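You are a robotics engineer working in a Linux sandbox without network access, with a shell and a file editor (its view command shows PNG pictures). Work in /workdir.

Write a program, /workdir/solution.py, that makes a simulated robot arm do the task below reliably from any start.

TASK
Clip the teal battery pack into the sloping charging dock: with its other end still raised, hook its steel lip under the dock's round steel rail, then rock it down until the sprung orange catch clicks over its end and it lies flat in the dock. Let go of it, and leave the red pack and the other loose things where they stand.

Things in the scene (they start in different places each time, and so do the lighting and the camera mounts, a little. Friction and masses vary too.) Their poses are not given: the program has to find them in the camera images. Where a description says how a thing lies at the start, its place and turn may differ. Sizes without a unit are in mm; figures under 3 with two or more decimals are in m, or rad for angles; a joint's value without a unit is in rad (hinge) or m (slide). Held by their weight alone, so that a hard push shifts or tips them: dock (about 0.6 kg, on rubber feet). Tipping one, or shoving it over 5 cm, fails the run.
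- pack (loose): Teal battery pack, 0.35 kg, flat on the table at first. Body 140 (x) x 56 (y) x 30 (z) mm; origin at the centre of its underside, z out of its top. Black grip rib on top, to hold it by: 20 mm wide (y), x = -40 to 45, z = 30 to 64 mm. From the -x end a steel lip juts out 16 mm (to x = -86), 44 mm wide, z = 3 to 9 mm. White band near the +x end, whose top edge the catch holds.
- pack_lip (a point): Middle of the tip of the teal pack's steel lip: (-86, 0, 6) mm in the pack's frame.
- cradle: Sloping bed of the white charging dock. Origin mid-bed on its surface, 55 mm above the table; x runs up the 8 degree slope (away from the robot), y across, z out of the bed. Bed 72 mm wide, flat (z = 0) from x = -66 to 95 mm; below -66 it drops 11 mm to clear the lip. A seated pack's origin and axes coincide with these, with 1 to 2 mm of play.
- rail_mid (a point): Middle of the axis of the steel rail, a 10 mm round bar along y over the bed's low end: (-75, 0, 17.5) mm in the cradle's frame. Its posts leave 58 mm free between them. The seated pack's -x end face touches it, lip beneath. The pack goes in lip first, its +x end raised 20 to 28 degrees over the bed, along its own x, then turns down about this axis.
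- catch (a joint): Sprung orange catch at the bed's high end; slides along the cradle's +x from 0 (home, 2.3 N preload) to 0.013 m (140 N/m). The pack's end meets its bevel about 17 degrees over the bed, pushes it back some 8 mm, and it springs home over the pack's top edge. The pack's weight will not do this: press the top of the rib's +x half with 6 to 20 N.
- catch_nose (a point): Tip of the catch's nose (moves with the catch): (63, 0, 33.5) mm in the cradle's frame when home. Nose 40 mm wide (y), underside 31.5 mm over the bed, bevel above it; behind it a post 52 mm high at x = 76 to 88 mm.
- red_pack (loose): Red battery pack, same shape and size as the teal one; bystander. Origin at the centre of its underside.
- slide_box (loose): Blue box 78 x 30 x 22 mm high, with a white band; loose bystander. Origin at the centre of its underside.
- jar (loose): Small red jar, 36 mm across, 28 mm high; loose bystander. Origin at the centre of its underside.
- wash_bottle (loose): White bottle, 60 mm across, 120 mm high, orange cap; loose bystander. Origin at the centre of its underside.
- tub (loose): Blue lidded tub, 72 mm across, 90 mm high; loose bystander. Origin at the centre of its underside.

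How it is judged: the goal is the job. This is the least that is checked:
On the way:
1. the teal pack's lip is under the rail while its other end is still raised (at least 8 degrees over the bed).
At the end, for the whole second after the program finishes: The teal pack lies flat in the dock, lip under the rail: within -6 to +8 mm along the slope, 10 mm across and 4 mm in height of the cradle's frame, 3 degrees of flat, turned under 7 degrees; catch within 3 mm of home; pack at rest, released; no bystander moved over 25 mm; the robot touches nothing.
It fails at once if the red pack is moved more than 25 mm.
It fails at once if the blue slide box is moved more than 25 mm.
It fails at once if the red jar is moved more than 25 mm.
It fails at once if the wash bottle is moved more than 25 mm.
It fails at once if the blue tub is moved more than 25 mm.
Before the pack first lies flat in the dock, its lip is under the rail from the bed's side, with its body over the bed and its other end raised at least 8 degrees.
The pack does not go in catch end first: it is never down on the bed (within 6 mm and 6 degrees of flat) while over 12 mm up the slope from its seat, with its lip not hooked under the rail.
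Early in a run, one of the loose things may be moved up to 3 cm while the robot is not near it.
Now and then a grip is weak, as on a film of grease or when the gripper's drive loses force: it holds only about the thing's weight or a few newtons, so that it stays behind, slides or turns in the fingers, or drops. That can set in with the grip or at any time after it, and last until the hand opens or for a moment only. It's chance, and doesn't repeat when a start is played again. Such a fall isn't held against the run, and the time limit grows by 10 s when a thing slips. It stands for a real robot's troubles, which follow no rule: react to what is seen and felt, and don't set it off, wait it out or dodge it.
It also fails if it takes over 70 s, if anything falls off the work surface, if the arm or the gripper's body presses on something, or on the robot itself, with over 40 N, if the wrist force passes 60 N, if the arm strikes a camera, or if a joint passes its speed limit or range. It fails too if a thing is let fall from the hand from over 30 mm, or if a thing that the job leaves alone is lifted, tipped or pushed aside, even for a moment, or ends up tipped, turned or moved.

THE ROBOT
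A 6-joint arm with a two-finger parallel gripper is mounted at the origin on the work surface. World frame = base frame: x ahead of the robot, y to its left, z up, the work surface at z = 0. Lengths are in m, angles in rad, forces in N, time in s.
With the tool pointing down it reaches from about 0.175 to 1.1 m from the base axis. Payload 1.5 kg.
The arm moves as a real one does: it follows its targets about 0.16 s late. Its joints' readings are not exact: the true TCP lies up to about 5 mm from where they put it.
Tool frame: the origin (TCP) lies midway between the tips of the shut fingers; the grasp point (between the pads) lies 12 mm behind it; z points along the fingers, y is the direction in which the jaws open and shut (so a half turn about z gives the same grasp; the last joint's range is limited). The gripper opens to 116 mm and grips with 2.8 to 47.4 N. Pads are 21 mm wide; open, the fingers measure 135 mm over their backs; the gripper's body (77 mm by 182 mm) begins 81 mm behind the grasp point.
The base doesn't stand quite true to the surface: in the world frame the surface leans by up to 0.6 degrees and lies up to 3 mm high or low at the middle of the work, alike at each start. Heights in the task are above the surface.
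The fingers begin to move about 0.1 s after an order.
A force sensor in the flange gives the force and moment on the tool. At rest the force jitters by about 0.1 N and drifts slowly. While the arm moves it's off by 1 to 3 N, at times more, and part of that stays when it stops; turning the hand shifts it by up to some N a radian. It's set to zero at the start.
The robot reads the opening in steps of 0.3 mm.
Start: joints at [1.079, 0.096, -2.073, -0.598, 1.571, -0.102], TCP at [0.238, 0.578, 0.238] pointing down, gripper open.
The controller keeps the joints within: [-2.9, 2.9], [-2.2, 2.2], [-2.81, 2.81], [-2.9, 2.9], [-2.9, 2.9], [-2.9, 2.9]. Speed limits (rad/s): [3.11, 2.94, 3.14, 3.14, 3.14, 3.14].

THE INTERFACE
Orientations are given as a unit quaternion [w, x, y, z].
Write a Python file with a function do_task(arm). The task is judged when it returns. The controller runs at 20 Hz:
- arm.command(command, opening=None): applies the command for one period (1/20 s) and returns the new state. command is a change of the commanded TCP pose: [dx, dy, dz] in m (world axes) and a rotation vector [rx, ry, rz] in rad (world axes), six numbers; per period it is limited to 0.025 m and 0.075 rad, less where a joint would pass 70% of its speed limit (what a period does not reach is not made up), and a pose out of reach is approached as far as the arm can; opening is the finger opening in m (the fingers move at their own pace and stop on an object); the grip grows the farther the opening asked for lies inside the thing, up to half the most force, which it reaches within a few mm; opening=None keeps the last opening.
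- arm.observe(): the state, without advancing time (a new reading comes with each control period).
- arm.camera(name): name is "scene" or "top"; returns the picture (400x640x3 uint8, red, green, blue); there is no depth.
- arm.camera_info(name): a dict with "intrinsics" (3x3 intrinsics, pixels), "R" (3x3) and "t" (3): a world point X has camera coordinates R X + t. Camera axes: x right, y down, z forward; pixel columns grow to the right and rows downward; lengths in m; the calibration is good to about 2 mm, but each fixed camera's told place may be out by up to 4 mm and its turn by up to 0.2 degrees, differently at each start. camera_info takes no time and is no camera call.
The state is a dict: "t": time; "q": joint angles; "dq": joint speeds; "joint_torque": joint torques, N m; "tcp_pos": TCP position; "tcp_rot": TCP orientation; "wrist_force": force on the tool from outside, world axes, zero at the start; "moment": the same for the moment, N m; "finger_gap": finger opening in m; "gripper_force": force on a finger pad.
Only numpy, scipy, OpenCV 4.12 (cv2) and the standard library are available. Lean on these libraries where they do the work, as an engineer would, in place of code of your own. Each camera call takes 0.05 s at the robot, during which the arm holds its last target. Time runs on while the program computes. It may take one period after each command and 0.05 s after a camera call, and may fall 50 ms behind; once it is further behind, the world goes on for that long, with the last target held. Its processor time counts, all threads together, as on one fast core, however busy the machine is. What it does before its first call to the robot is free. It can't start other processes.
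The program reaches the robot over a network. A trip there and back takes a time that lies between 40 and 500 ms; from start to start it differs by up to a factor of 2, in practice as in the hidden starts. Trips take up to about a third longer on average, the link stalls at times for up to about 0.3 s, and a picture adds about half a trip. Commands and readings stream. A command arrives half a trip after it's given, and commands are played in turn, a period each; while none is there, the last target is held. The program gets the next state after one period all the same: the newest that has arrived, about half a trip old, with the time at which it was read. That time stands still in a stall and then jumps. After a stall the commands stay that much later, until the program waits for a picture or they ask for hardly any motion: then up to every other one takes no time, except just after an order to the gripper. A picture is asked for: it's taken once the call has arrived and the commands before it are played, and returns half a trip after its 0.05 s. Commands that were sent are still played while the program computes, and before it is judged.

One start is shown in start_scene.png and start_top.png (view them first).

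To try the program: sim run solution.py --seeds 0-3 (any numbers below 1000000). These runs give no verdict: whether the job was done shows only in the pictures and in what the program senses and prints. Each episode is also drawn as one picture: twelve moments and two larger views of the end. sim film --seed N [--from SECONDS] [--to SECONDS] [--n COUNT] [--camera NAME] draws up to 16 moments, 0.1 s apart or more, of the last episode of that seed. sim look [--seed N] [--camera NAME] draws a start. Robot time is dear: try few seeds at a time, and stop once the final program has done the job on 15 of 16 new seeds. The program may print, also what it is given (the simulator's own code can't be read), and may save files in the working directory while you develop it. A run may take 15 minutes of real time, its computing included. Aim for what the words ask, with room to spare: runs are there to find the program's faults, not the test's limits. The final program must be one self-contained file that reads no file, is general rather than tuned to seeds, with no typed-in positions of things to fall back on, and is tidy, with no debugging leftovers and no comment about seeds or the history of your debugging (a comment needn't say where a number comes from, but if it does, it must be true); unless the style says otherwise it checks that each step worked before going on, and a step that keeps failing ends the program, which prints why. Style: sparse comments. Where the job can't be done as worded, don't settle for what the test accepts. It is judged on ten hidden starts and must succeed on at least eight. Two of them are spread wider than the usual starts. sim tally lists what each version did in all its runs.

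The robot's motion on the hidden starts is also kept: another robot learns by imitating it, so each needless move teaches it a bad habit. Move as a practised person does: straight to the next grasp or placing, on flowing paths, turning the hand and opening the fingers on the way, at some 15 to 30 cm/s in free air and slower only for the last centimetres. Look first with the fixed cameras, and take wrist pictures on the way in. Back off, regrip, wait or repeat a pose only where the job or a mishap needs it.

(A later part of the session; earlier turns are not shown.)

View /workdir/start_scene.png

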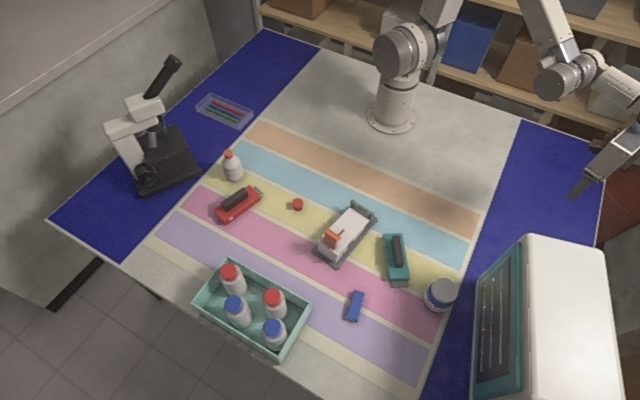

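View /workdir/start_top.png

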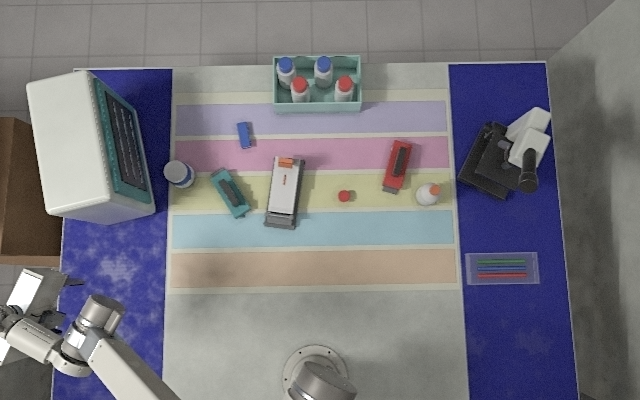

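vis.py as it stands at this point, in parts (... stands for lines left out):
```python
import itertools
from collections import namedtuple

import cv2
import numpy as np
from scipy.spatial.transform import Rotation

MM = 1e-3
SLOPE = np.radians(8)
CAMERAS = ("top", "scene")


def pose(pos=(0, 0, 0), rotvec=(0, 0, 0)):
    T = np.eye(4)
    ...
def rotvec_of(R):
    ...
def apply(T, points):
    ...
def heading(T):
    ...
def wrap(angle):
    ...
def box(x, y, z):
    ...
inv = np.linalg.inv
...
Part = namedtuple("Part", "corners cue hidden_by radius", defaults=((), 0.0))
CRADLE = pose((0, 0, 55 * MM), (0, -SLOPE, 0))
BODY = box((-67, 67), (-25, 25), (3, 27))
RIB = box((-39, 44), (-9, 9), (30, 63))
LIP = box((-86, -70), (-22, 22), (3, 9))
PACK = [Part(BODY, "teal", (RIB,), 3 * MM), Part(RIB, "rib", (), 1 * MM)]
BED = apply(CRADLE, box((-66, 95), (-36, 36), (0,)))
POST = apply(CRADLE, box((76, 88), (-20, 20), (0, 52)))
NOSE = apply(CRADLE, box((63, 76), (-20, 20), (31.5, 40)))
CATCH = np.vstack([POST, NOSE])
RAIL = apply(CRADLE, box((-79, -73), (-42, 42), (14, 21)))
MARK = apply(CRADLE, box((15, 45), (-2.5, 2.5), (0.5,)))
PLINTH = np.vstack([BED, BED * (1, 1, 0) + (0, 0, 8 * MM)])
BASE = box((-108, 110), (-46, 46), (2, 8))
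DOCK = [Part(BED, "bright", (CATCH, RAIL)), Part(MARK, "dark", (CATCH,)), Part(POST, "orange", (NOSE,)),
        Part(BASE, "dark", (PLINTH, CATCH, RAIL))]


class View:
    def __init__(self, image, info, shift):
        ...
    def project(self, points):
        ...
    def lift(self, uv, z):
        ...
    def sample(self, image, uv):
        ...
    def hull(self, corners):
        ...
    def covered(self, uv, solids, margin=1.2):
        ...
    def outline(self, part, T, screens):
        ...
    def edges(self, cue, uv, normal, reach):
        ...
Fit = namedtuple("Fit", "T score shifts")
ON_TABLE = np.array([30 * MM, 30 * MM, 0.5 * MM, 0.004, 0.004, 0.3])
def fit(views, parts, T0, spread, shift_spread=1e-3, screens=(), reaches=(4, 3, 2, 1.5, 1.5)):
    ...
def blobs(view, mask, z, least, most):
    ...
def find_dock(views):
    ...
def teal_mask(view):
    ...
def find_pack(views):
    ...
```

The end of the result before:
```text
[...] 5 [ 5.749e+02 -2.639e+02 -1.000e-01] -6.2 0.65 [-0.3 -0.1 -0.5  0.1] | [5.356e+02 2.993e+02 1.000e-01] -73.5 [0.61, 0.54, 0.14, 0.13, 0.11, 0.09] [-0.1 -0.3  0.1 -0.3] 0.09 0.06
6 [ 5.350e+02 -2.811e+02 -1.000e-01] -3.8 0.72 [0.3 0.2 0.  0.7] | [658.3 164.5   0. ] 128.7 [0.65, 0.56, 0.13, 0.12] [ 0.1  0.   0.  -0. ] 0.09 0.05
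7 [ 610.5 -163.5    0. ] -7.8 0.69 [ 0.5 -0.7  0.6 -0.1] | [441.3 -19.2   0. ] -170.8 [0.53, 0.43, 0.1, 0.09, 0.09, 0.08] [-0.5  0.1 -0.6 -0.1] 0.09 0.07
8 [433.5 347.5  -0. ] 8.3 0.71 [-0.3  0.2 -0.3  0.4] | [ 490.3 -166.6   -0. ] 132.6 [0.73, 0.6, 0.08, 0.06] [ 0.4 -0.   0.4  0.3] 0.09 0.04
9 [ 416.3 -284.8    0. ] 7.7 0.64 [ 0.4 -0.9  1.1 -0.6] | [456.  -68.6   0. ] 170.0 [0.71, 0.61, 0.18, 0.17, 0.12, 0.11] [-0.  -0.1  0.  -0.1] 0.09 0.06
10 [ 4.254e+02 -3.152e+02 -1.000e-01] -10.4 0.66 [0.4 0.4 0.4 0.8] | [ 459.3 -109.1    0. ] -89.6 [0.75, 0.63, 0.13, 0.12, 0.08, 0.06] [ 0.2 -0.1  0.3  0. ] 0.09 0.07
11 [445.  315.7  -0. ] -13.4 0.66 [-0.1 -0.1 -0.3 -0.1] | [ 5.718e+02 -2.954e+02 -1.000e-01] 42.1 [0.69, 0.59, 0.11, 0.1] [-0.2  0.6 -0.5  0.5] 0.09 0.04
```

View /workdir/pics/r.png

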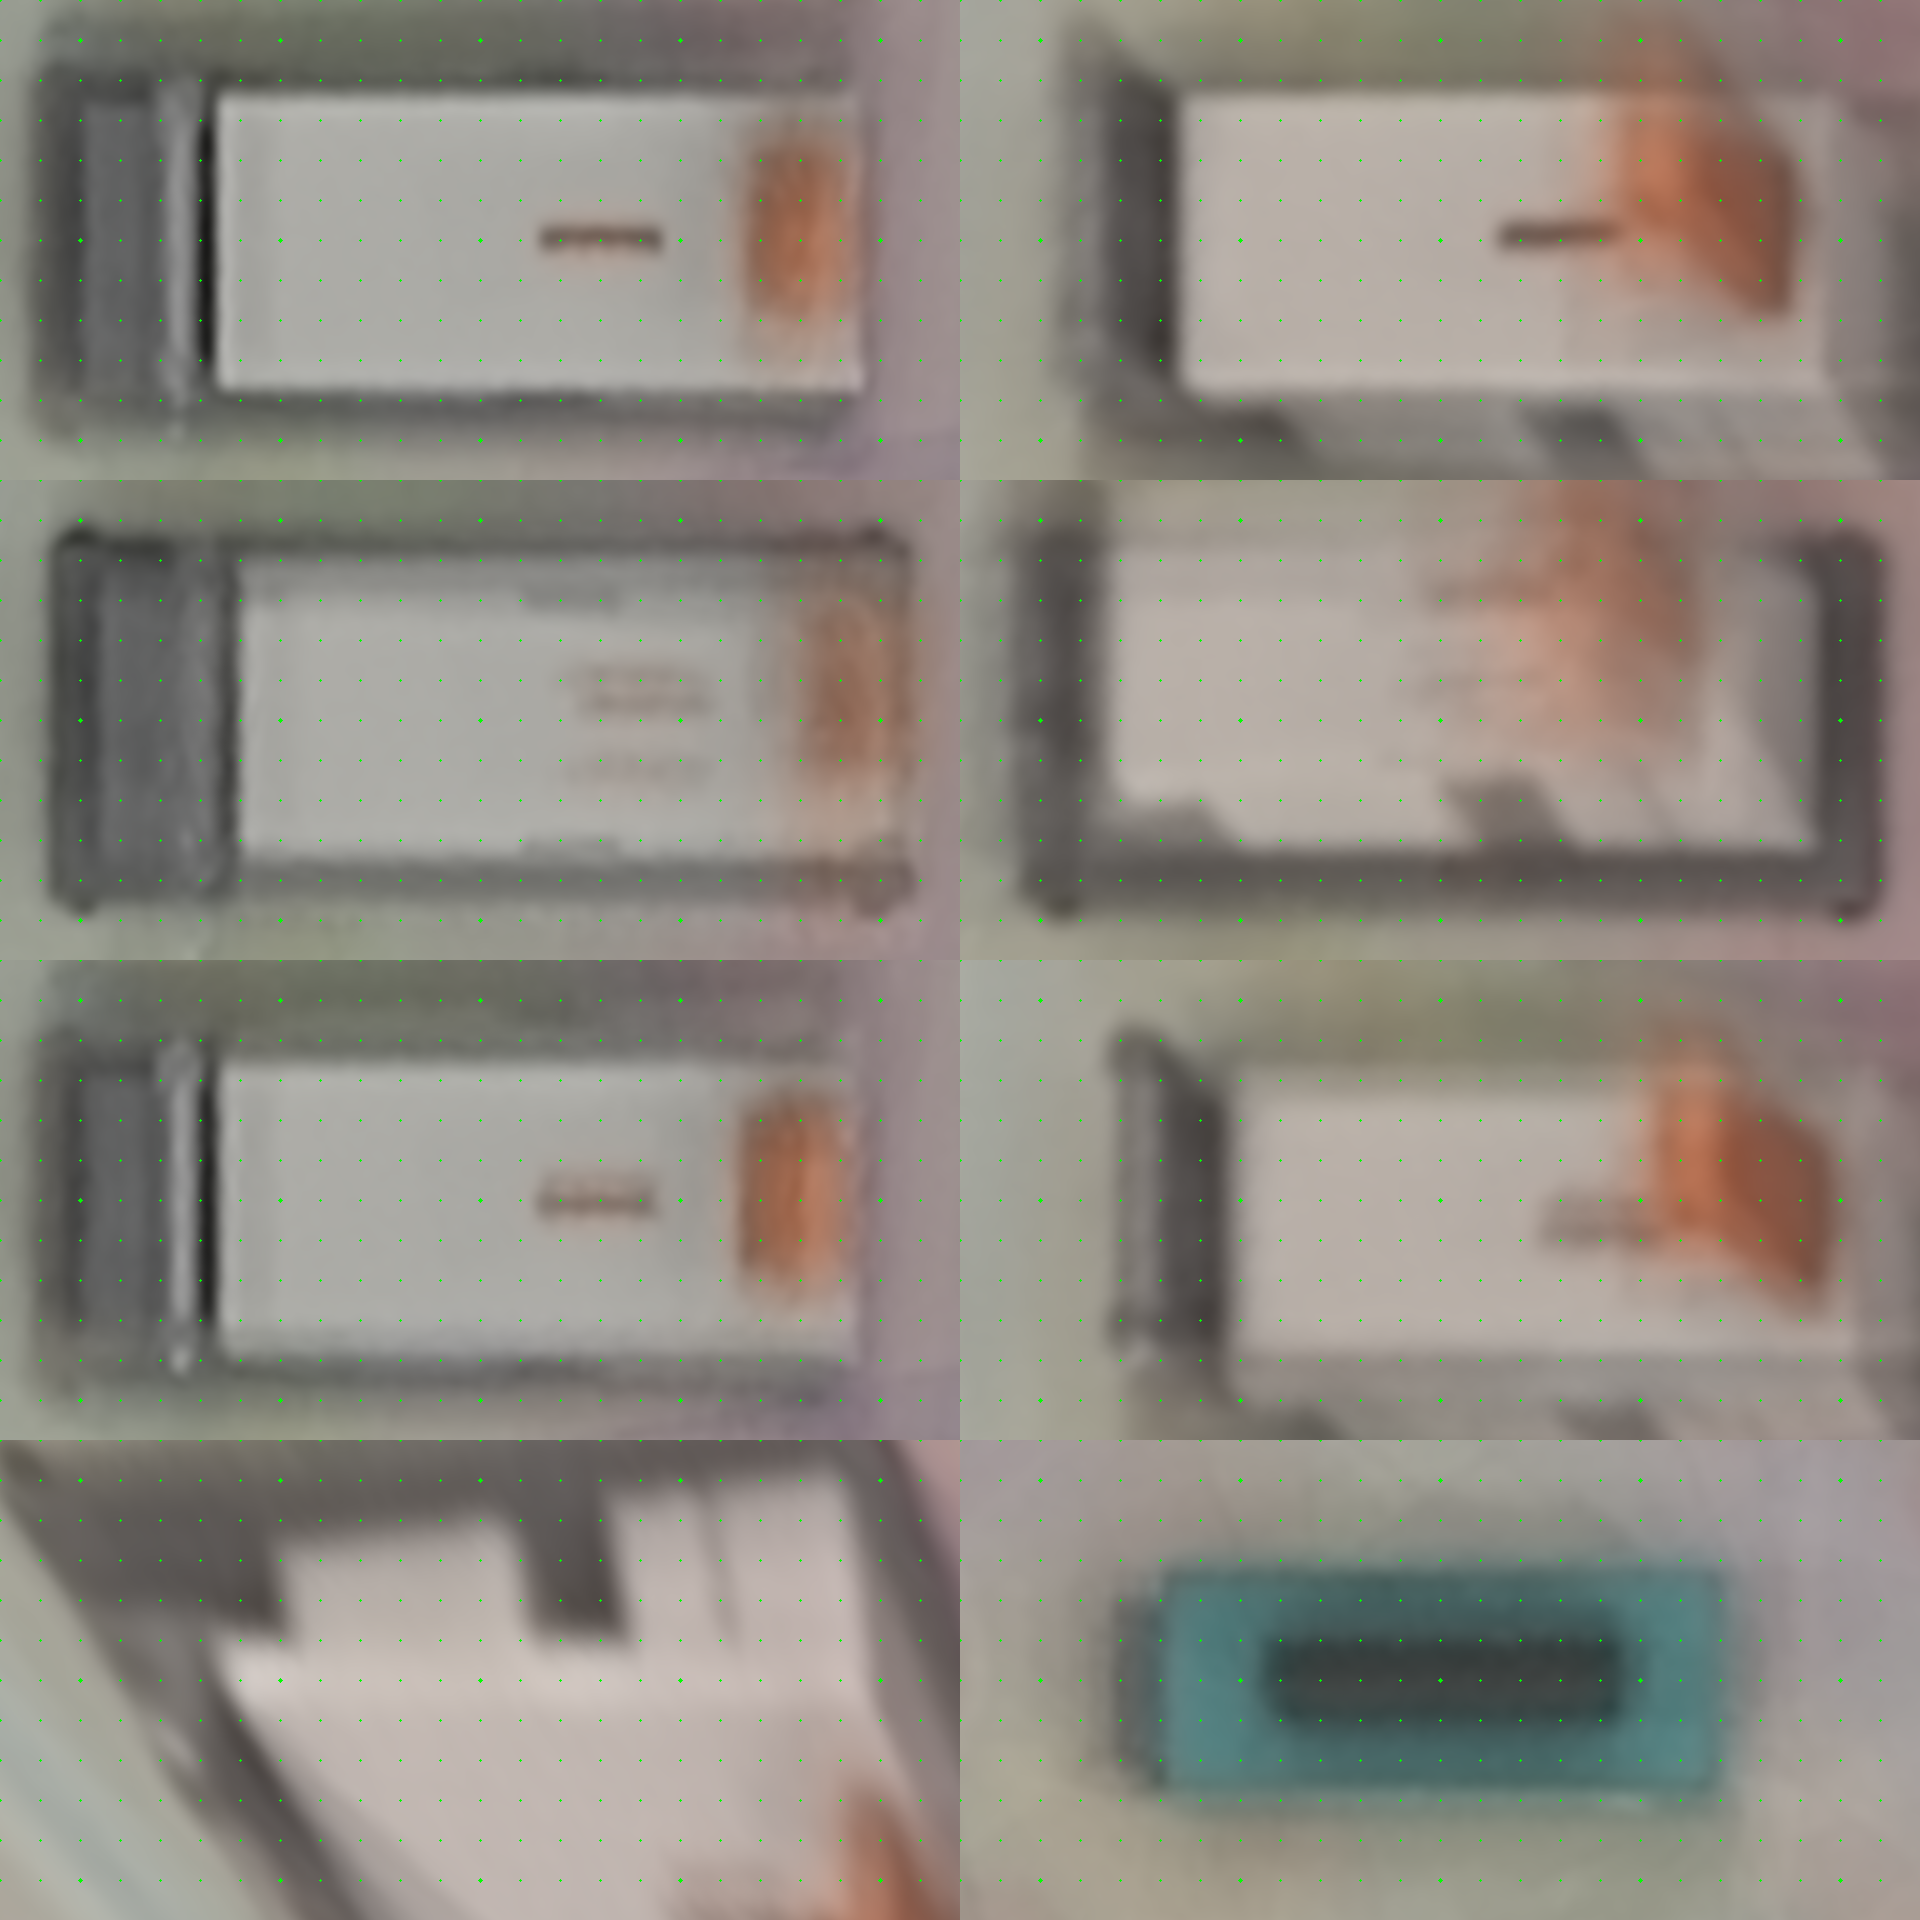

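```bash
cd /workdir; sed -i 's/box((15, 45), (-2.5, 2.5), (0.5,))/box((14, 45), (-2.5, 2.5), (1,))/; s/box((-108, 110), (-46, 46), (2, 8))/box((-108, 108), (-46, 46), (2, 10))/' vis.py
cat > mot.py <<'E'


PERIOD = 0.05
WRIST_OFFSET = 0.063
OPEN = 50 * MM
RAIL_AXIS = np.array([-75, 0, 17.5]) * MM
TILT = np.radians(24)
UP = np.array([0, 0, 1.0])


def ease(s):
    s = np.clip(s, 0, 1)
    return s * s * (3 - 2 * s)


class Robot:
    def __init__(self, arm):
        self.arm = arm
        self.state = arm.observe()
        self.target = self.tcp()
        self.shifts = np.zeros((2, 2))

    def tcp(self):
        w, x, y, z = self.state["tcp_rot"]
        return pose(self.state["tcp_pos"], Rotation.from_quat([x, y, z, w]).as_rotvec())

    def step(self, T, opening=None):
        delta = np.r_[T[:3, 3] - self.target[:3, 3], rotvec_of(T @ inv(self.target))]
        self.state = self.arm.command(delta, opening)
        self.target = T

    def hold(self, seconds, opening=None):
        for _ in range(round(seconds / PERIOD)):
            self.step(self.target, opening)

    def look(self, names=CAMERAS):
        views = [View(self.arm.camera(n), self.arm.camera_info(n), self.shifts[CAMERAS.index(n)]) for n in names]
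        self.state = self.arm.observe()
        return views

    def move(self, goal, via=(), turn=None, speed=0.28, spin=1.25, turning=(0, 1), opening=None):
        start = self.target
        if turn is None:
            turn = wrap(heading(goal) - heading(start))
        lean = rotvec_of(inv(start) @ pose(rotvec=-turn * UP) @ goal)
        s = np.linspace(0, 1, 300)
        points = BPoly(np.array([start[:3, 3], *via, goal[:3, 3]])[:, None], [0, 1])(s)
        share = ease((s - turning[0]) / (turning[1] - turning[0]))
        cost = np.hypot(np.linalg.norm(np.diff(points, axis=0), axis=1) / speed, np.diff(share) * np.hypot(turn, np.linalg.norm(lean)) / spin)
        clock = np.r_[0, np.cumsum(cost + 1e-9)]
        pace = np.convolve(np.ones(int(clock[-1] / PERIOD) + 1), np.hanning(9)[1:-1])
        for t in np.cumsum(pace) / pace.sum() * clock[-1]:
            k = np.interp(t, clock, share)
            T = pose(rotvec=k * turn * UP) @ start @ pose(rotvec=k * lean)
            T[:3, 3] = [np.interp(t, clock, c) for c in points.T]
            self.step(T, opening)


def wrist_angle(T):
    x, y, _ = apply(T, (0, 0, -0.3))
    return wrap(np.arctan2(y, x) - np.arcsin(WRIST_OFFSET / np.hypot(x, y)) - heading(T))


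def hooked(tilt, back=0.0, above=0.0):
    return pose(RAIL_AXIS + (0, 0, above), (0, -tilt, 0)) @ pose(np.array([back, 0, 0]) - RAIL_AXIS)


def do_task(arm):
    R = Robot(arm)
    views = R.look()
    d = find_dock(views)
    R.shifts = d.shifts
    for v, s in zip(views, d.shifts): v.shift = s
    P = find_pack(views)[0].T
    C = d.T @ CRADLE
    grip = pose((8 * MM, 0, 39 * MM), (np.pi, 0, 0))
    G = P @ grip
    def turn_to(T): 
        return wrap(heading(T)-heading(R.target)) + 2*np.pi*round((wrist_angle(R.target)-wrist_angle(T)-wrap(heading(T)-heading(R.target)))/2/np.pi)
    print("q6", wrist_angle(G), wrist_angle(C@hooked(TILT)@grip))
    away = G[:3, 3] - views[1].centre; away[2] = 0; away /= np.linalg.norm(away)
    L = pose(0.05 * away + 0.1 * UP) @ G
    arm.mark("approach")
    R.move(L, via=[(R.target[0,3]+0.05,L[1,3]+0.05,0.22)], turn=turn_to(L), opening=OPEN)
    v = R.look(["scene"])
    arm.note("pre", P, R.tcp())
    arm.mark("descend")
    R.move(G, via=[G[:3, 3] + 0.08 * UP], speed=0.2)
    arm.mark("close")
    R.hold(1.0, 0.0)
    H = C @ hooked(TILT, 0.025, 0.008) @ grip
    arm.mark("carry")
    R.move(H, via=[G[:3, 3] + 0.2 * UP, H[:3, 3] + 0.12 * UP], turn=turn_to(H), turning=(0.12, 0.9))
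    arm.mark("hover")
    R.hold(0.3)
    views = R.look()
    T = R.tcp()
    f = fit(views, PACK, T @ inv(grip), np.array([5*MM,5*MM,5*MM,.005,.02,.005]), screens=[apply(T, box((-12,12),(-22,22),(-95,0))), apply(T, box((-39,39),(-91,91),(-200,-93)))])
    arm.note("hover", f.T, T, C)
    e = f.T[:3,3] - (T@inv(grip))[:3,3]
    print("e", e*1e3, np.degrees(rotvec_of(grip@inv(T)@f.T)), f.score, "track", (T[:3,3]-R.target[:3,3])*1e3, R.state["q"])
    C = pose(-e - (T[:3,3]-R.target[:3,3])) @ C
    R.hold(0.3)
    arm.mark("insert")
    R.move(C @ hooked(TILT, 0.018) @ grip, speed=0.04)
    R.move(C @ hooked(TILT, 0.001) @ grip, speed=0.02)
    R.hold(0.5)
    arm.mark("rock")
    for a in np.linspace(TILT, -0.02, 50):
        R.step(C @ hooked(a, 0.001) @ grip)
        if np.linalg.norm(R.state["wrist_force"]) > 20: break
    arm.mark("held")
    R.hold(0.8)
    arm.mark("open")
    R.hold(0.6, OPEN)
    R.move(R.target @ pose((-0.03, 0, -0.1)))
    views = R.look()
    f = fit(views, PACK, d.T @ CRADLE, np.array([5*MM,5*MM,5*MM,.005,.05,.03]))
    S = inv(d.T@CRADLE)@f.T
    print("final", S[:3,3]*1e3, np.degrees(rotvec_of(S)), f.score)
E
cat > wrap.py <<'E'


_task = do_task
def do_task(arm):
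    import pickle, os, time, traceback
    class A:
        def __init__(s): s.log=[]; s.pics=[]; s.marks=[]; s.notes=[]; s.last=arm.observe()
        def command(s,c,opening=None):
            s.last=arm.command(c,opening); s.log.append((np.array(c),opening,s.last)); return s.last
        def observe(s): return arm.observe()
        def camera(s,n):
            im=arm.camera(n); s.pics.append((n,im,arm.camera_info(n),arm.observe(),len(s.log))); return im
        def camera_info(s,n): return arm.camera_info(n)
        def mark(s,m): s.marks.append((len(s.log),m))
        def note(s,*a): s.notes.append(a)
    np.set_printoptions(precision=2,suppress=True,linewidth=200)
    a=A()
    try: _task(a)
    except Exception: print(traceback.format_exc())
    os.makedirs("logs",exist_ok=True)
    n=f"logs/{int(time.time())%100000}_{os.getpid()}.pkl"
    pickle.dump((a.log,a.pics,a.marks,a.notes),open(n,"wb")); print(n)
E
sed -i 's/^from scipy.spatial/from scipy.interpolate import BPoly\nfrom scipy.spatial/' vis.py
cat vis.py mot.py wrap.py > t.py; sim run t.py --seeds 2-3
```

```text
seed 2: ran (15.57 s, 0.18 s of it while the program computed)
  peaks (forces smoothed over 0.04 s; joint_speed as a share of its limit): {'wrist_N': 35.38, 'joint_speed': 0.32}
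  printed:
    q6 -0.40865710945835954 0.5608978482792599
    e [-1.34  7.92 -1.7 ] [ 0.01  0.51 -0.  ] 0.5377962478413786 track [0.33 0.34 1.13] [ 0.31  0.42 -2.3  -1.64  1.31  0.44]
    final [ 3.77 -5.6   4.56] [ 0.01  1.36 -0.81] 0.2470158393164914
    logs/13538_3175.pkl
seed 3: stopped at 5.87 s: the force at the wrist passed 60 N (5.87 s, 0.18 s of it while the program computed)
  peaks (forces smoothed over 0.04 s; joint_speed as a share of its limit): {'wrist_N': 61.74, 'joint_speed': 0.29}
  printed:
    q6 -1.7923135896210969 -0.4015199117441388
seed 2 drawn, picture: /workdir/pics/film_14_2.png
seed 3 drawn, picture: /workdir/pics/film_14_3.png
2 run
```

View /workdir/pics/film_14_3.png

View /workdir/pics/film_14_2.png

```bash
cd /workdir; cat > lg.py <<'E'
import sys,pickle
from vis import *
np.set_printoptions(precision=1,suppress=True,linewidth=200,floatmode="fixed",sign=" ")
log,pics,marks,notes=pickle.load(open(sys.argv[1],"rb"))
m=dict(marks); a=int(sys.argv[2]) if len(sys.argv)>2 else 0; b=int(sys.argv[3]) if len(sys.argv)>3 else 9999; st=int(sys.argv[4]) if len(sys.argv)>4 else 1
print(marks)
C=[n for n in notes if n[0]=="hover"]; C=C[-1][3] if C else np.eye(4)
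p=log[0][2]["tcp_pos"].copy()
for i,(c,o,s) in enumerate(log):
    p+=c[:3]
    if i in m and a<=i<b: print("--",m[i])
    if a<=i<b and i%st==0:
        w,x,y,z=s["tcp_rot"];Rr=C[:3,:3].T@Rotation.from_quat([x,y,z,w]).as_matrix()
        print(i,"%.2f"%s["t"],"cmd",apply(inv(C),p)*1e3,"tcp",apply(inv(C),s["tcp_pos"])*1e3,"%.1f"%np.degrees(np.arcsin(Rr[0,2])),"F",s["wrist_force"]@C[:3,:3],"M",10*s["moment"]@C[:3,:3],"%.1f %.1f"%(s["finger_gap"]*1e3,s["gripper_force"]))
E
python3 lg.py logs/13538_3175.pkl 0 9999 2
```

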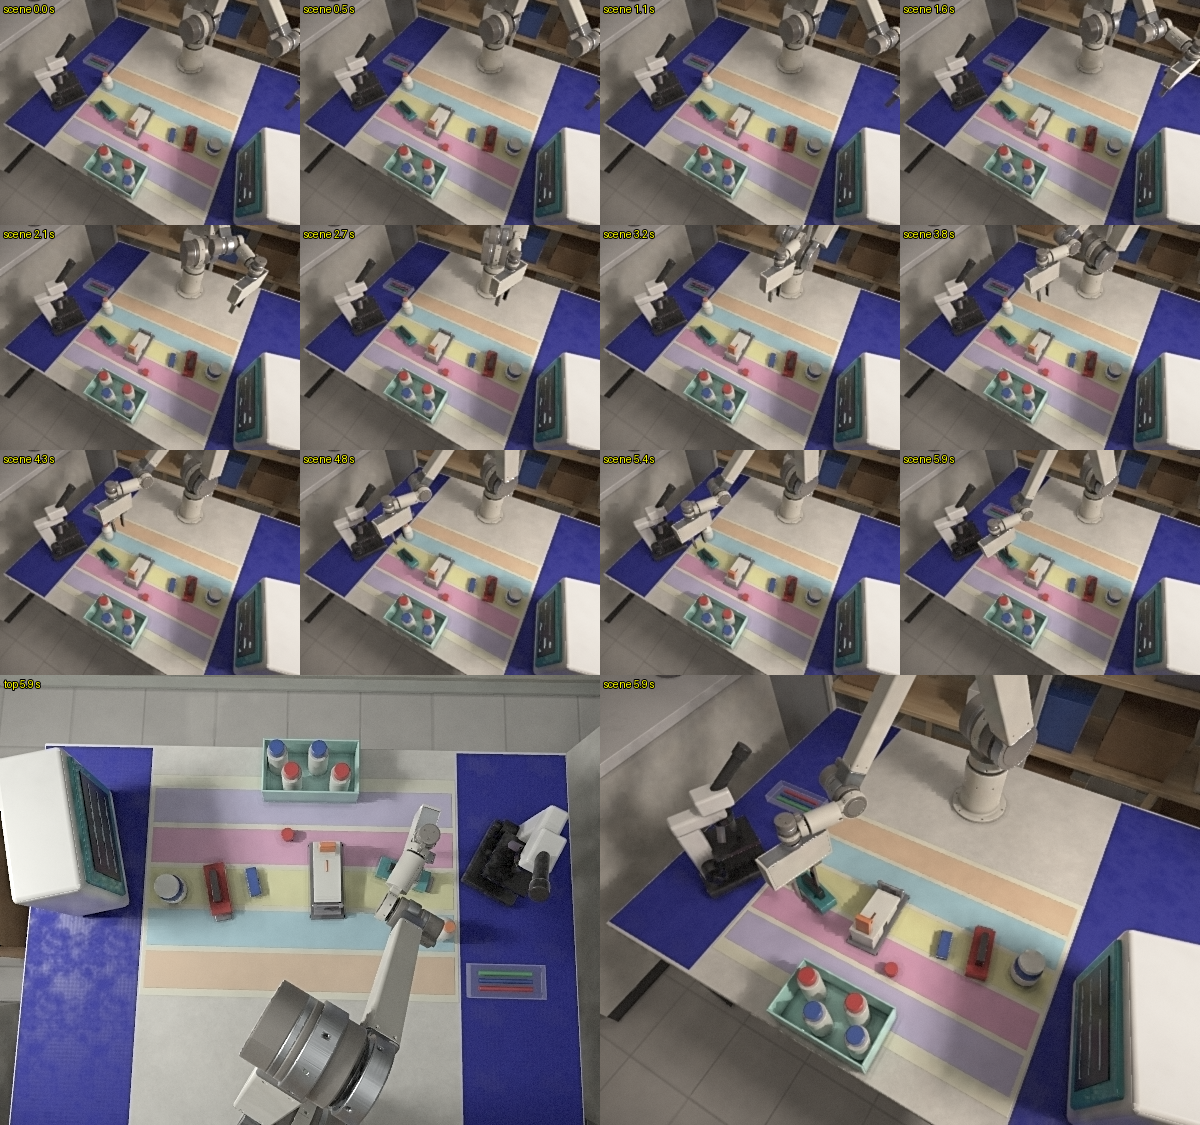

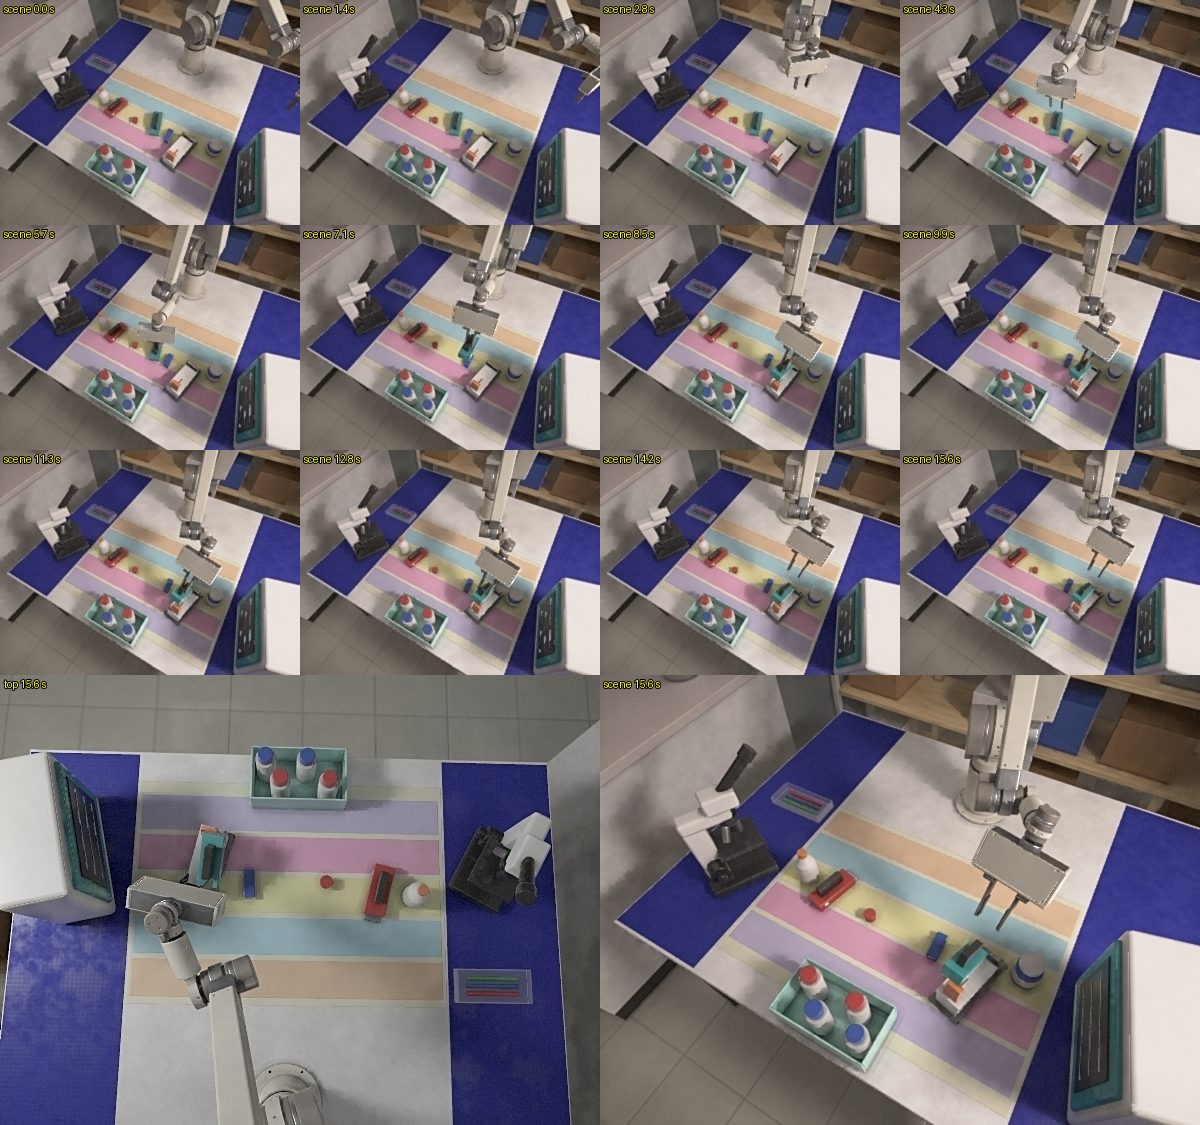

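```text
[(0, 'approach'), (58, 'descend'), (76, 'close'), (96, 'carry'), (132, 'hover'), (144, 'insert'), (191, 'rock'), (199, 'held'), (215, 'open')]
-- approach
0 0.75 cmd [-423.8  291.8  243.7] tcp [-423.9  292.3  243.7] -8.0 F [ 0.2 -0.1 -0.0] M [-0.0  0.0  0.0] 115.9 0.0
2 0.85 cmd [-421.7  284.7  243.1] tcp [-423.9  292.3  243.7] -8.0 F [ 0.2 -0.2 -0.0] M [-0.0 -0.0  0.1] 115.9 0.0
4 0.93 cmd [-415.8  265.4  241.6] tcp [-423.9  292.3  243.7] -8.0 F [-0.3 -0.1  0.2] M [ 0.0 -0.0 -0.1] 115.9 0.0
6 1.06 cmd [-407.7  239.7  239.4] tcp [-423.6  292.3  245.2] -8.0 F [-0.4 -0.1  0.1] M [ 0.4  0.3 -0.1] 106.9 0.0
8 1.16 cmd [-399.2  213.6  237.0] tcp [-420.8  286.4  247.3] -7.9 F [-0.4  1.1  0.8] M [ 0.9  0.3 -0.1] 94.2 0.0
10 1.26 cmd [-390.4  187.7  234.4] tcp [-415.3  267.7  245.2] -7.9 F [-0.3 -0.1 -0.3] M [ 0.4  0.2 -0.0] 81.3 0.0
12 1.36 cmd [-381.3  162.0  231.7] tcp [-407.8  243.0  242.7] -8.0 F [-0.4 -0.6 -1.3] M [ 0.1  0.1  0.0] 68.3 0.0
14 1.46 cmd [-371.9  136.6  228.8] tcp [-399.3  217.4  240.5] -8.0 F [ 0.6  0.4 -1.2] M [-0.2 -0.0  0.0] 55.3 0.0
16 1.55 cmd [-362.1  111.5  225.7] tcp [-391.4  194.8  238.6] -7.9 F [ 0.0  0.3 -0.6] M [ 0.0  0.1 -0.0] 50.7 0.0
18 1.66 cmd [-352.0   86.7  222.3] tcp [-381.3  168.6  236.3] -7.9 F [-0.7 -0.5 -0.5] M [ 0.0  0.1 -0.0] 50.1 0.0
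20 1.75 cmd [-341.6   62.2  218.8] tcp [-372.0  146.4  234.3] -7.7 F [ 0.2 -1.0 -0.5] M [ 0.1  0.1 -0.1] 50.1 0.0
22 1.86 cmd [-330.8   38.2  215.0] tcp [-361.3  119.1  231.1] -7.7 F [ 0.2 -0.1 -0.4] M [-0.1  0.1  0.1] 50.1 0.0
24 1.96 cmd [-319.5   14.7  210.9] tcp [-351.1   94.2  227.7] -7.7 F [-0.7 -0.3  0.5] M [-0.1  0.0 -0.0] 50.1 0.0
26 2.02 cmd [-307.8   -8.4  206.6] tcp [-344.1   77.8  225.4] -7.6 F [-0.6  0.2 -0.1] M [-0.1  0.0 -0.0] 50.1 0.0
28 2.15 cmd [-295.7  -30.8  202.0] tcp [-330.5   47.5  220.7] -7.6 F [-0.5 -0.7 -0.1] M [-0.2  0.0 -0.1] 50.1 0.0
30 2.26 cmd [-283.0  -52.7  197.0] tcp [-318.2   21.8  216.3] -7.5 F [-0.1 -0.5  0.1] M [-0.1  0.1 -0.1] 50.1 0.0
32 2.35 cmd [-269.8  -73.9  191.7] tcp [-307.4    0.6  212.4] -7.5 F [-0.2  0.4  0.1] M [-0.1  0.0 -0.1] 50.1 0.0
34 2.46 cmd [-256.0  -94.3  186.0] tcp [-294.1  -24.0  207.4] -7.4 F [-0.8 -1.2 -0.6] M [ 0.0  0.1 -0.1] 50.1 0.0
36 2.56 cmd [-241.4 -113.8  179.8] tcp [-281.3  -46.0  202.4] -7.4 F [ 0.1 -0.3  0.8] M [-0.1  0.1 -0.0] 50.1 0.0
38 2.65 cmd [-226.1 -132.5  173.2] tcp [-269.6  -65.9  197.3] -7.5 F [-0.5  0.2 -0.2] M [-0.1 -0.0 -0.1] 50.1 0.0
40 2.76 cmd [-210.0 -150.1  166.0] tcp [-256.0  -89.0  190.5] -7.7 F [-0.9  0.8 -1.7] M [-0.1  0.2 -0.1] 50.1 0.0
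42 2.84 cmd [-192.8 -166.5  158.2] tcp [-243.3 -105.3  187.0] -7.4 F [-0.4 -0.8 -1.0] M [-0.1  0.1 -0.1] 50.1 0.0
44 2.96 cmd [-174.5 -181.4  149.6] tcp [-225.3 -127.3  180.0] -7.3 F [-0.8 -0.9  0.5] M [-0.1 -0.0 -0.1] 50.1 0.0
46 3.05 cmd [-155.0 -194.7  140.3] tcp [-212.7 -144.2  171.6] -7.5 F [-0.1 -1.5  0.7] M [-0.1 -0.1 -0.1] 50.1 0.0
48 3.15 cmd [-134.1 -205.9  130.0] tcp [-199.9 -161.2  161.3] -7.9 F [ 0.2 -1.0  0.7] M [-0.2  0.2 -0.1] 50.1 0.0
50 3.25 cmd [-111.8 -214.7  118.8] tcp [-183.0 -175.9  153.2] -7.9 F [-1.0 -1.3  0.3] M [-0.1  0.0 -0.2] 50.1 0.0
52 3.35 cmd [ -88.7 -220.4  106.9] tcp [-163.8 -189.3  144.8] -7.8 F [ 0.4 -1.5  0.7] M [-0.1  0.0 -0.1] 50.1 0.0
54 3.45 cmd [ -71.0 -222.5   97.6] tcp [-143.4 -201.0  135.2] -7.9 F [-1.3 -0.1  0.5] M [-0.2  0.0 -0.1] 50.1 0.0
56 3.56 cmd [ -64.5 -222.8   94.1] tcp [-119.9 -211.1  123.6] -7.9 F [-0.3 -0.2 -0.1] M [-0.3 -0.1 -0.1] 50.1 0.0
-- descend
58 3.94 cmd [ -63.8 -222.6   93.7] tcp [ -67.5 -222.1   96.0] -8.0 F [-0.1 -0.4  0.2] M [-0.0 -0.4 -0.2] 50.1 0.0
60 4.03 cmd [ -60.4 -219.5   91.0] tcp [ -66.0 -222.1   96.0] -7.9 F [-0.3 -1.2 -0.3] M [ 0.0 -0.2 -0.1] 50.1 0.0
62 4.15 cmd [ -52.0 -211.7   82.1] tcp [ -64.8 -222.0   95.9] -7.8 F [-0.8 -1.3  0.4] M [-0.1 -0.1 -0.1] 50.1 0.0
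64 4.23 cmd [ -43.7 -203.2   66.7] tcp [ -63.9 -221.9   95.3] -7.8 F [-1.4 -1.0  1.0] M [-0.1  0.0 -0.2] 50.1 0.0
66 4.34 cmd [ -38.8 -197.2   48.4] tcp [ -59.5 -221.0   92.4] -7.8 F [-0.5 -1.3  0.8] M [-0.5  0.3 -0.1] 50.1 0.0
68 4.42 cmd [ -37.0 -193.6   29.0] tcp [ -53.0 -216.7   86.4] -7.7 F [-1.8 -1.7  1.0] M [-0.3 -0.0 -0.2] 50.1 0.0
70 4.55 cmd [ -37.5 -191.8    9.6] tcp [ -42.8 -207.3   70.0] -7.7 F [-0.1 -0.7  0.5] M [ 0.1 -0.4 -0.2] 50.1 0.0
72 4.65 cmd [ -38.9 -191.3   -4.9] tcp [ -37.9 -201.3   52.8] -7.8 F [-0.0 -1.8  0.9] M [ 0.1 -0.3 -0.2] 50.1 0.0
74 4.75 cmd [ -39.6 -191.2  -10.2] tcp [ -35.7 -197.2   34.2] -7.8 F [-0.4 -0.8  0.2] M [ 0.2 -0.3 -0.3] 50.1 0.0
-- close
76 4.83 cmd [ -39.6 -191.2  -10.6] tcp [ -35.7 -195.3   19.8] -7.8 F [-0.7 -0.0 -0.3] M [ 0.1 -0.3 -0.3] 50.1 0.0
78 4.94 cmd [ -39.6 -191.2  -10.6] tcp [ -38.0 -194.2    0.6] -8.1 F [-0.1 -1.4 -0.3] M [ 0.0 -0.2 -0.1] 50.1 0.0
80 5.04 cmd [ -39.6 -191.2  -10.6] tcp [ -39.7 -193.7   -8.0] -8.2 F [-1.3 -1.3 -0.6] M [-0.0 -0.1 -0.1] 50.1 0.0
82 5.15 cmd [ -39.6 -191.2  -10.6] tcp [ -39.4 -192.7   -9.5] -8.0 F [-0.6 -1.6  0.1] M [ 0.0 -0.2 -0.1] 43.9 0.0
84 5.24 cmd [ -39.6 -191.2  -10.6] tcp [ -38.9 -191.8   -9.1] -7.9 F [-0.8 -1.3  0.3] M [ 0.0 -0.2 -0.3] 32.8 0.0
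86 5.33 cmd [ -39.6 -191.2  -10.6] tcp [ -38.7 -191.3   -9.0] -7.8 F [-0.1 -1.2  0.3] M [-0.0 -0.9 -0.2] 20.7 0.2
88 5.45 cmd [ -39.6 -191.2  -10.6] tcp [ -38.8 -190.7   -9.0] -7.8 F [-0.9 -1.6 -1.3] M [-0.5 -0.1 -0.1] 19.8 23.6
90 5.53 cmd [ -39.6 -191.2  -10.6] tcp [ -38.8 -190.6   -9.0] -7.8 F [-1.3 -1.4 -1.0] M [-0.4 -0.2 -0.1] 19.8 23.6
92 5.63 cmd [ -39.6 -191.2  -10.6] tcp [ -38.8 -190.6   -9.0] -7.8 F [-2.2 -2.0  5.4] M [-1.0  3.3 -0.1] 19.8 23.6
94 5.75 cmd [ -39.6 -191.2  -10.6] tcp [ -38.6 -190.5   -9.0] -7.8 F [-1.8 -2.3  7.1] M [-0.8  4.4 -0.2] 19.8 23.6
-- carry
96 5.85 cmd [ -39.6 -191.2  -10.1] tcp [ -38.5 -190.5   -9.0] -7.8 F [-1.9 -2.3  7.7] M [-1.0  4.8 -0.2] 19.8 23.6
98 5.95 cmd [ -38.5 -191.1   -2.7] tcp [ -38.5 -190.5   -9.0] -7.8 F [-2.2 -1.9  7.8] M [-0.9  4.8 -0.2] 19.8 23.6
100 6.04 cmd [ -35.4 -189.9   17.4] tcp [ -38.5 -190.5   -9.0] -7.8 F [-1.6 -1.8  7.6] M [-1.0  4.7 -0.1] 19.8 23.6
102 6.15 cmd [ -30.8 -185.7   43.9] tcp [ -38.5 -190.5   -9.0] -7.8 F [ 0.2 -0.9  0.4] M [ 0.5 -1.2 -0.3] 19.8 23.6
104 6.25 cmd [ -25.6 -178.4   70.1] tcp [ -40.5 -190.8   -5.5] -8.3 F [-0.7 -2.1 -5.0] M [-0.2 -0.4  0.0] 19.8 23.6
106 6.33 cmd [ -19.9 -167.7   94.3] tcp [ -39.9 -190.0    6.8] -8.6 F [-1.2 -0.9 -5.0] M [ 0.0 -0.3 -0.0] 19.8 23.6
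108 6.45 cmd [ -14.2 -154.4  115.0] tcp [ -34.0 -185.9   34.7] -8.4 F [-1.0 -1.2 -3.0] M [-0.1 -0.6 -0.2] 19.8 23.6
110 6.55 cmd [  -8.6 -139.3  131.8] tcp [ -26.8 -179.2   61.8] -7.7 F [-0.2 -1.4 -3.7] M [-0.0 -0.5 -0.2] 19.8 23.6
112 6.62 cmd [  -3.4 -123.1  144.8] tcp [ -22.1 -172.7   79.0] -7.0 F [-0.9 -2.8 -3.6] M [-0.2 -0.4 -0.1] 19.8 23.6
114 6.74 cmd [   1.5 -106.1  154.1] tcp [ -14.1 -157.7  107.4] -4.9 F [ 0.7 -0.8 -2.5] M [-0.3 -0.3 -0.1] 19.8 23.6
116 6.84 cmd [  6.1 -88.6 160.0] tcp [ -10.3 -143.8  124.3] -3.0 F [-0.6 -1.2 -3.3] M [-0.6  1.6 -0.1] 19.8 23.6
118 6.93 cmd [ 10.2 -70.7 162.4] tcp [  -2.4 -128.9  139.6] -0.1 F [-0.9 -1.3 -1.6] M [-1.0  1.4 -0.1] 19.8 23.6
120 7.05 cmd [ 13.8 -52.5 160.8] tcp [   6.3 -108.6  154.5] 4.2 F [-1.2 -1.4 -3.5] M [-1.0  2.4 -0.1] 19.8 23.6
122 7.15 cmd [ 16.8 -34.2 154.1] tcp [ 11.4 -91.2 164.0] 8.2 F [-0.2 -1.6 -1.5] M [-1.0  3.1 -0.0] 19.8 23.6
124 7.22 cmd [ 18.5 -16.6 139.9] tcp [ 14.3 -79.4 167.2] 10.8 F [-1.0 -1.3 -2.4] M [-0.9  3.8  0.0] 19.8 23.6
126 7.34 cmd [ 18.0  -4.0 116.8] tcp [ 18.8 -56.8 167.1] 15.7 F [-2.9 -1.4 -2.2] M [-0.8  4.9 -0.1] 19.8 23.6
128 7.45 cmd [16.0 -0.3 97.0] tcp [ 19.6 -37.5 158.9] 19.4 F [-1.3 -1.6 -1.9] M [-0.2  5.0 -0.1] 19.8 23.6
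130 7.53 cmd [15.0 -0.0 89.6] tcp [ 17.9 -23.3 146.0] 21.6 F [-1.4 -1.6 -2.0] M [ 0.1  6.5  0.1] 19.8 23.6
-- hover
132 7.63 cmd [ 14.9   0.0  89.1] tcp [ 16.8  -8.5 125.8] 23.0 F [-1.7 -0.3 -3.1] M [ 1.0  6.7  0.3] 19.8 23.6
134 7.75 cmd [ 14.9   0.0  89.1] tcp [ 14.7  -0.7 102.3] 23.4 F [-1.8 -0.6 -4.5] M [ 0.6  7.4  0.2] 19.8 23.6
136 7.84 cmd [ 14.9   0.0  89.1] tcp [ 13.2   0.2  91.7] 23.5 F [-2.5 -1.9 -4.2] M [ 0.1  7.9 -0.0] 19.8 23.6
138 8.50 cmd [ 14.9   0.0  89.1] tcp [ 15.3   0.4  90.1] 24.1 F [-1.2 -1.1 -3.0] M [-0.1  7.0  0.0] 19.8 23.6
140 8.61 cmd [ 14.9   0.0  89.1] tcp [ 15.3   0.4  89.9] 24.1 F [-1.3 -1.5 -3.0] M [-0.1  7.0  0.0] 19.8 23.6
142 8.72 cmd [ 14.9   0.0  89.1] tcp [ 15.3   0.4  89.9] 24.1 F [-1.4 -1.3 -2.9] M [-0.1  6.9 -0.1] 19.8 23.6
-- insert
144 8.81 cmd [14.9 -0.0 89.0] tcp [ 15.3   0.4  89.9] 24.1 F [-1.0 -1.7 -2.8] M [-0.1  7.0 -0.0] 19.8 23.6
146 8.90 cmd [14.6 -0.6 88.2] tcp [ 15.3   0.3  89.9] 24.1 F [-1.3 -1.2 -3.2] M [-0.1  6.9 -0.1] 19.8 23.6
148 9.01 cmd [13.8 -2.3 86.0] tcp [ 15.3   0.3  89.8] 24.1 F [-1.5 -1.3 -2.8] M [-0.1  7.0 -0.0] 19.8 23.6
150 9.11 cmd [12.8 -4.5 83.0] tcp [ 15.3   0.4  89.8] 24.1 F [-1.6 -1.2 -2.8] M [-0.1  7.0 -0.0] 19.8 23.6
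152 9.19 cmd [11.9 -6.5 80.2] tcp [ 15.4   0.4  89.7] 24.2 F [-1.3 -1.6 -2.8] M [-0.1  7.0 -0.0] 19.8 23.6
154 9.32 cmd [11.3 -7.7 78.7] tcp [ 15.5   0.6  88.7] 24.3 F [-1.9 -1.5 -2.7] M [-0.1  6.9 -0.1] 19.8 23.6
156 9.40 cmd [11.2 -7.9 78.4] tcp [ 15.5   0.8  87.5] 24.5 F [-1.7 -0.5 -2.2] M [ 0.6  6.6  0.2] 19.8 23.6
158 9.48 cmd [11.1 -7.9 78.3] tcp [14.6 -0.6 85.0] 24.4 F [-2.1 -0.7 -2.4] M [ 0.1  6.8 -0.0] 19.8 23.6
160 9.61 cmd [10.2 -7.9 78.0] tcp [12.1 -4.5 80.7] 24.2 F [-1.5 -0.8 -2.7] M [-0.4  7.3 -0.2] 19.8 23.6
162 9.62 cmd [ 8.6 -7.9 77.3] tcp [12.0 -4.7 80.6] 24.2 F [-1.9 -0.9 -2.8] M [-0.5  7.3 -0.2] 19.8 23.6
164 9.80 cmd [ 6.9 -7.9 76.5] tcp [11.6 -6.8 79.4] 24.1 F [-1.4 -0.8 -2.5] M [-0.2  6.9 -0.2] 19.8 23.6
166 9.92 cmd [ 5.2 -7.9 75.7] tcp [11.3 -7.1 79.4] 24.1 F [-1.6 -1.1 -3.0] M [ 0.0  6.8 -0.0] 19.8 23.6
168 10.01 cmd [ 3.5 -7.9 75.0] tcp [11.0 -7.3 79.5] 24.2 F [-0.5 -0.6 -2.3] M [ 0.4  3.7  0.0] 19.8 23.6
170 10.11 cmd [ 1.7 -7.9 74.2] tcp [10.3 -7.7 79.1] 24.3 F [ 1.1 -0.6 -2.6] M [ 0.9  0.1  0.1] 19.8 23.6
172 10.21 cmd [ 0.0 -7.9 73.4] tcp [ 8.7 -8.5 77.8] 24.2 F [ 0.9 -0.8 -2.3] M [ 0.6  0.2  0.1] 19.8 23.6
174 10.32 cmd [-1.7 -7.9 72.7] tcp [ 7.0 -9.5 76.6] 24.1 F [ 1.8 -0.2 -1.3] M [ 2.0 -1.5  0.1] 19.8 23.6
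176 10.40 cmd [-3.3 -7.9 72.0] tcp [ 6.3 -9.6 76.8] 24.3 F [ 2.6 -0.9  1.1] M [ 0.5 -5.2  0.0] 19.8 23.6
178 10.51 cmd [-4.1 -7.9 71.6] tcp [ 4.8 -8.9 76.7] 24.4 F [ 4.3 -2.0  4.3] M [-2.1 -9.9 -0.1] 19.8 23.7
180 10.60 cmd [-4.3 -7.9 71.5] tcp [ 3.5 -8.2 76.8] 24.5 F [ 5.4 -2.6  7.1] M [ -2.9 -13.5   0.1] 19.8 23.7
182 10.69 cmd [-4.3 -7.9 71.5] tcp [ 2.5 -7.8 76.9] 24.7 F [ 7.4 -1.7  9.0] M [ -3.0 -16.4  -0.0] 19.8 23.7
184 10.81 cmd [-4.3 -7.9 71.5] tcp [ 1.6 -7.5 77.0] 24.8 F [ 7.9 -2.1 10.5] M [ -3.0 -19.3   0.0] 19.8 23.7
186 10.91 cmd [-4.3 -7.9 71.5] tcp [ 1.1 -7.4 77.1] 24.9 F [ 8.2 -3.2 11.0] M [ -3.2 -20.7  -0.1] 19.8 23.7
188 11.01 cmd [-4.3 -7.9 71.5] tcp [ 1.0 -7.4 77.1] 24.9 F [ 8.4 -3.1 11.4] M [ -3.3 -20.8   0.1] 19.8 23.7
190 11.11 cmd [-4.3 -7.9 71.5] tcp [ 1.0 -7.4 77.1] 24.9 F [ 8.4 -2.9 11.4] M [ -3.2 -20.7   0.0] 19.8 23.7
-- rock
192 11.20 cmd [-3.8 -7.9 70.9] tcp [ 1.0 -7.4 77.2] 24.9 F [ 8.4 -2.7 11.4] M [ -3.2 -20.8  -0.1] 19.8 23.7
194 11.31 cmd [-2.9 -7.9 69.7] tcp [ 1.0 -7.4 77.2] 24.9 F [ 8.5 -3.1 11.5] M [ -3.3 -20.9  -0.0] 19.8 23.7
196 11.41 cmd [-2.0 -7.9 68.4] tcp [ 0.9 -7.4 77.2] 24.9 F [ 8.3 -3.0 11.3] M [ -3.3 -20.9  -0.0] 19.8 23.7
198 11.52 cmd [-1.1 -7.9 67.1] tcp [ 0.6 -7.4 76.6] 24.8 F [12.4 -3.2 16.7] M [ -3.3 -32.4  -0.2] 19.8 23.7
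-- held
200 11.61 cmd [-1.1 -7.9 67.1] tcp [-2.2 -6.4 73.1] 23.7 F [ 2.1 -3.4 27.7] M [ -4.5 -23.3  -3.6] 19.8 23.7
202 11.70 cmd [-1.1 -7.9 67.1] tcp [-1.9 -5.8 72.8] 23.0 F [ 0.7 -6.0 28.2] M [ -8.9 -25.3  -1.9] 19.8 23.7
204 11.81 cmd [-1.1 -7.9 67.1] tcp [-1.3 -5.1 72.1] 22.1 F [-3.6 -5.9 30.0] M [ -9.0 -15.5  -1.0] 19.8 23.7
206 11.90 cmd [-1.1 -7.9 67.1] tcp [-1.2 -5.0 71.9] 21.8 F [-5.7 -6.1 32.6] M [ -9.3 -14.4  -2.0] 19.8 23.7
208 12.01 cmd [-1.1 -7.9 67.1] tcp [-1.2 -4.9 71.8] 21.7 F [-6.1 -6.8 34.5] M [-10.7 -14.3  -2.4] 19.8 23.7
210 12.11 cmd [-1.1 -7.9 67.1] tcp [-1.2 -4.9 71.8] 21.7 F [-6.4 -6.8 34.5] M [-11.2 -14.4  -2.6] 19.8 23.7
212 12.22 cmd [-1.1 -7.9 67.1] tcp [-1.2 -4.9 71.8] 21.7 F [-6.2 -7.0 35.1] M [-11.4 -14.5  -2.7] 19.8 23.7
214 12.32 cmd [-1.1 -7.9 67.1] tcp [-1.2 -4.9 71.8] 21.7 F [-6.6 -7.2 35.0] M [-11.4 -14.5  -2.7] 19.8 23.7
-- open
216 12.41 cmd [-1.1 -7.9 67.1] tcp [-1.2 -4.9 71.8] 21.7 F [-6.7 -7.0 34.7] M [-11.4 -14.6  -2.7] 19.8 23.7
218 12.52 cmd [-1.1 -7.9 67.1] tcp [-1.2 -4.9 71.8] 21.7 F [-6.4 -7.1 34.8] M [-11.4 -14.5  -2.7] 19.8 23.7
220 12.59 cmd [-1.1 -7.9 67.1] tcp [-1.5 -4.8 71.5] 21.6 F [ 1.7 -5.8 12.7] M [-6.8 -5.6 -2.2] 20.1 3.6
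222 12.72 cmd [-1.1 -7.9 67.1] tcp [-5.6 -5.2 65.9] 20.4 F [-1.2 -1.3 -0.0] M [-0.2  4.0 -0.0] 32.1 0.0
224 12.78 cmd [-1.1 -7.9 67.1] tcp [-5.2 -5.7 65.9] 20.4 F [-1.2 -0.7  0.1] M [-0.1  3.5 -0.1] 40.5 0.0
226 12.90 cmd [-1.1 -7.9 67.1] tcp [-4.6 -7.1 65.5] 20.3 F [-1.4 -0.9  0.2] M [-0.1  3.2 -0.0] 49.1 0.0
228 13.02 cmd [-2.6 -7.9 69.2] tcp [-4.3 -8.2 65.1] 20.2 F [-1.5 -1.2 -0.0] M [-0.2  3.5 -0.2] 50.1 0.0
230 13.11 cmd [-10.5  -7.9  79.6] tcp [-3.3 -8.3 65.4] 20.3 F [-0.8 -1.3  0.3] M [-0.1  3.3 -0.1] 50.1 0.0
232 13.21 cmd [-24.7  -7.9  98.4] tcp [-2.4 -8.0 65.9] 20.3 F [-1.5 -1.2 -0.1] M [-0.0  3.2 -0.2] 50.1 0.0
234 13.31 cmd [-40.4  -7.9 119.2] tcp [-1.5 -7.8 69.1] 20.4 F [-1.6 -0.5 -1.2] M [-0.0  3.6 -0.1] 50.1 0.0
236 13.42 cmd [-54.6  -7.9 137.9] tcp [-4.2 -8.3 80.6] 20.6 F [-0.5 -1.6 -0.9] M [-0.0  2.8 -0.1] 50.1 0.0
238 13.51 cmd [-62.5  -7.9 148.3] tcp [-14.8  -8.7  95.5] 20.6 F [-0.8 -0.8 -0.5] M [-0.0  3.2 -0.1] 50.1 0.0
240 13.61 cmd [-64.1  -7.9 150.4] tcp [-29.6  -8.6 115.5] 20.7 F [-1.2 -2.2 -0.3] M [ 0.0  3.3 -0.0] 50.1 0.0
```

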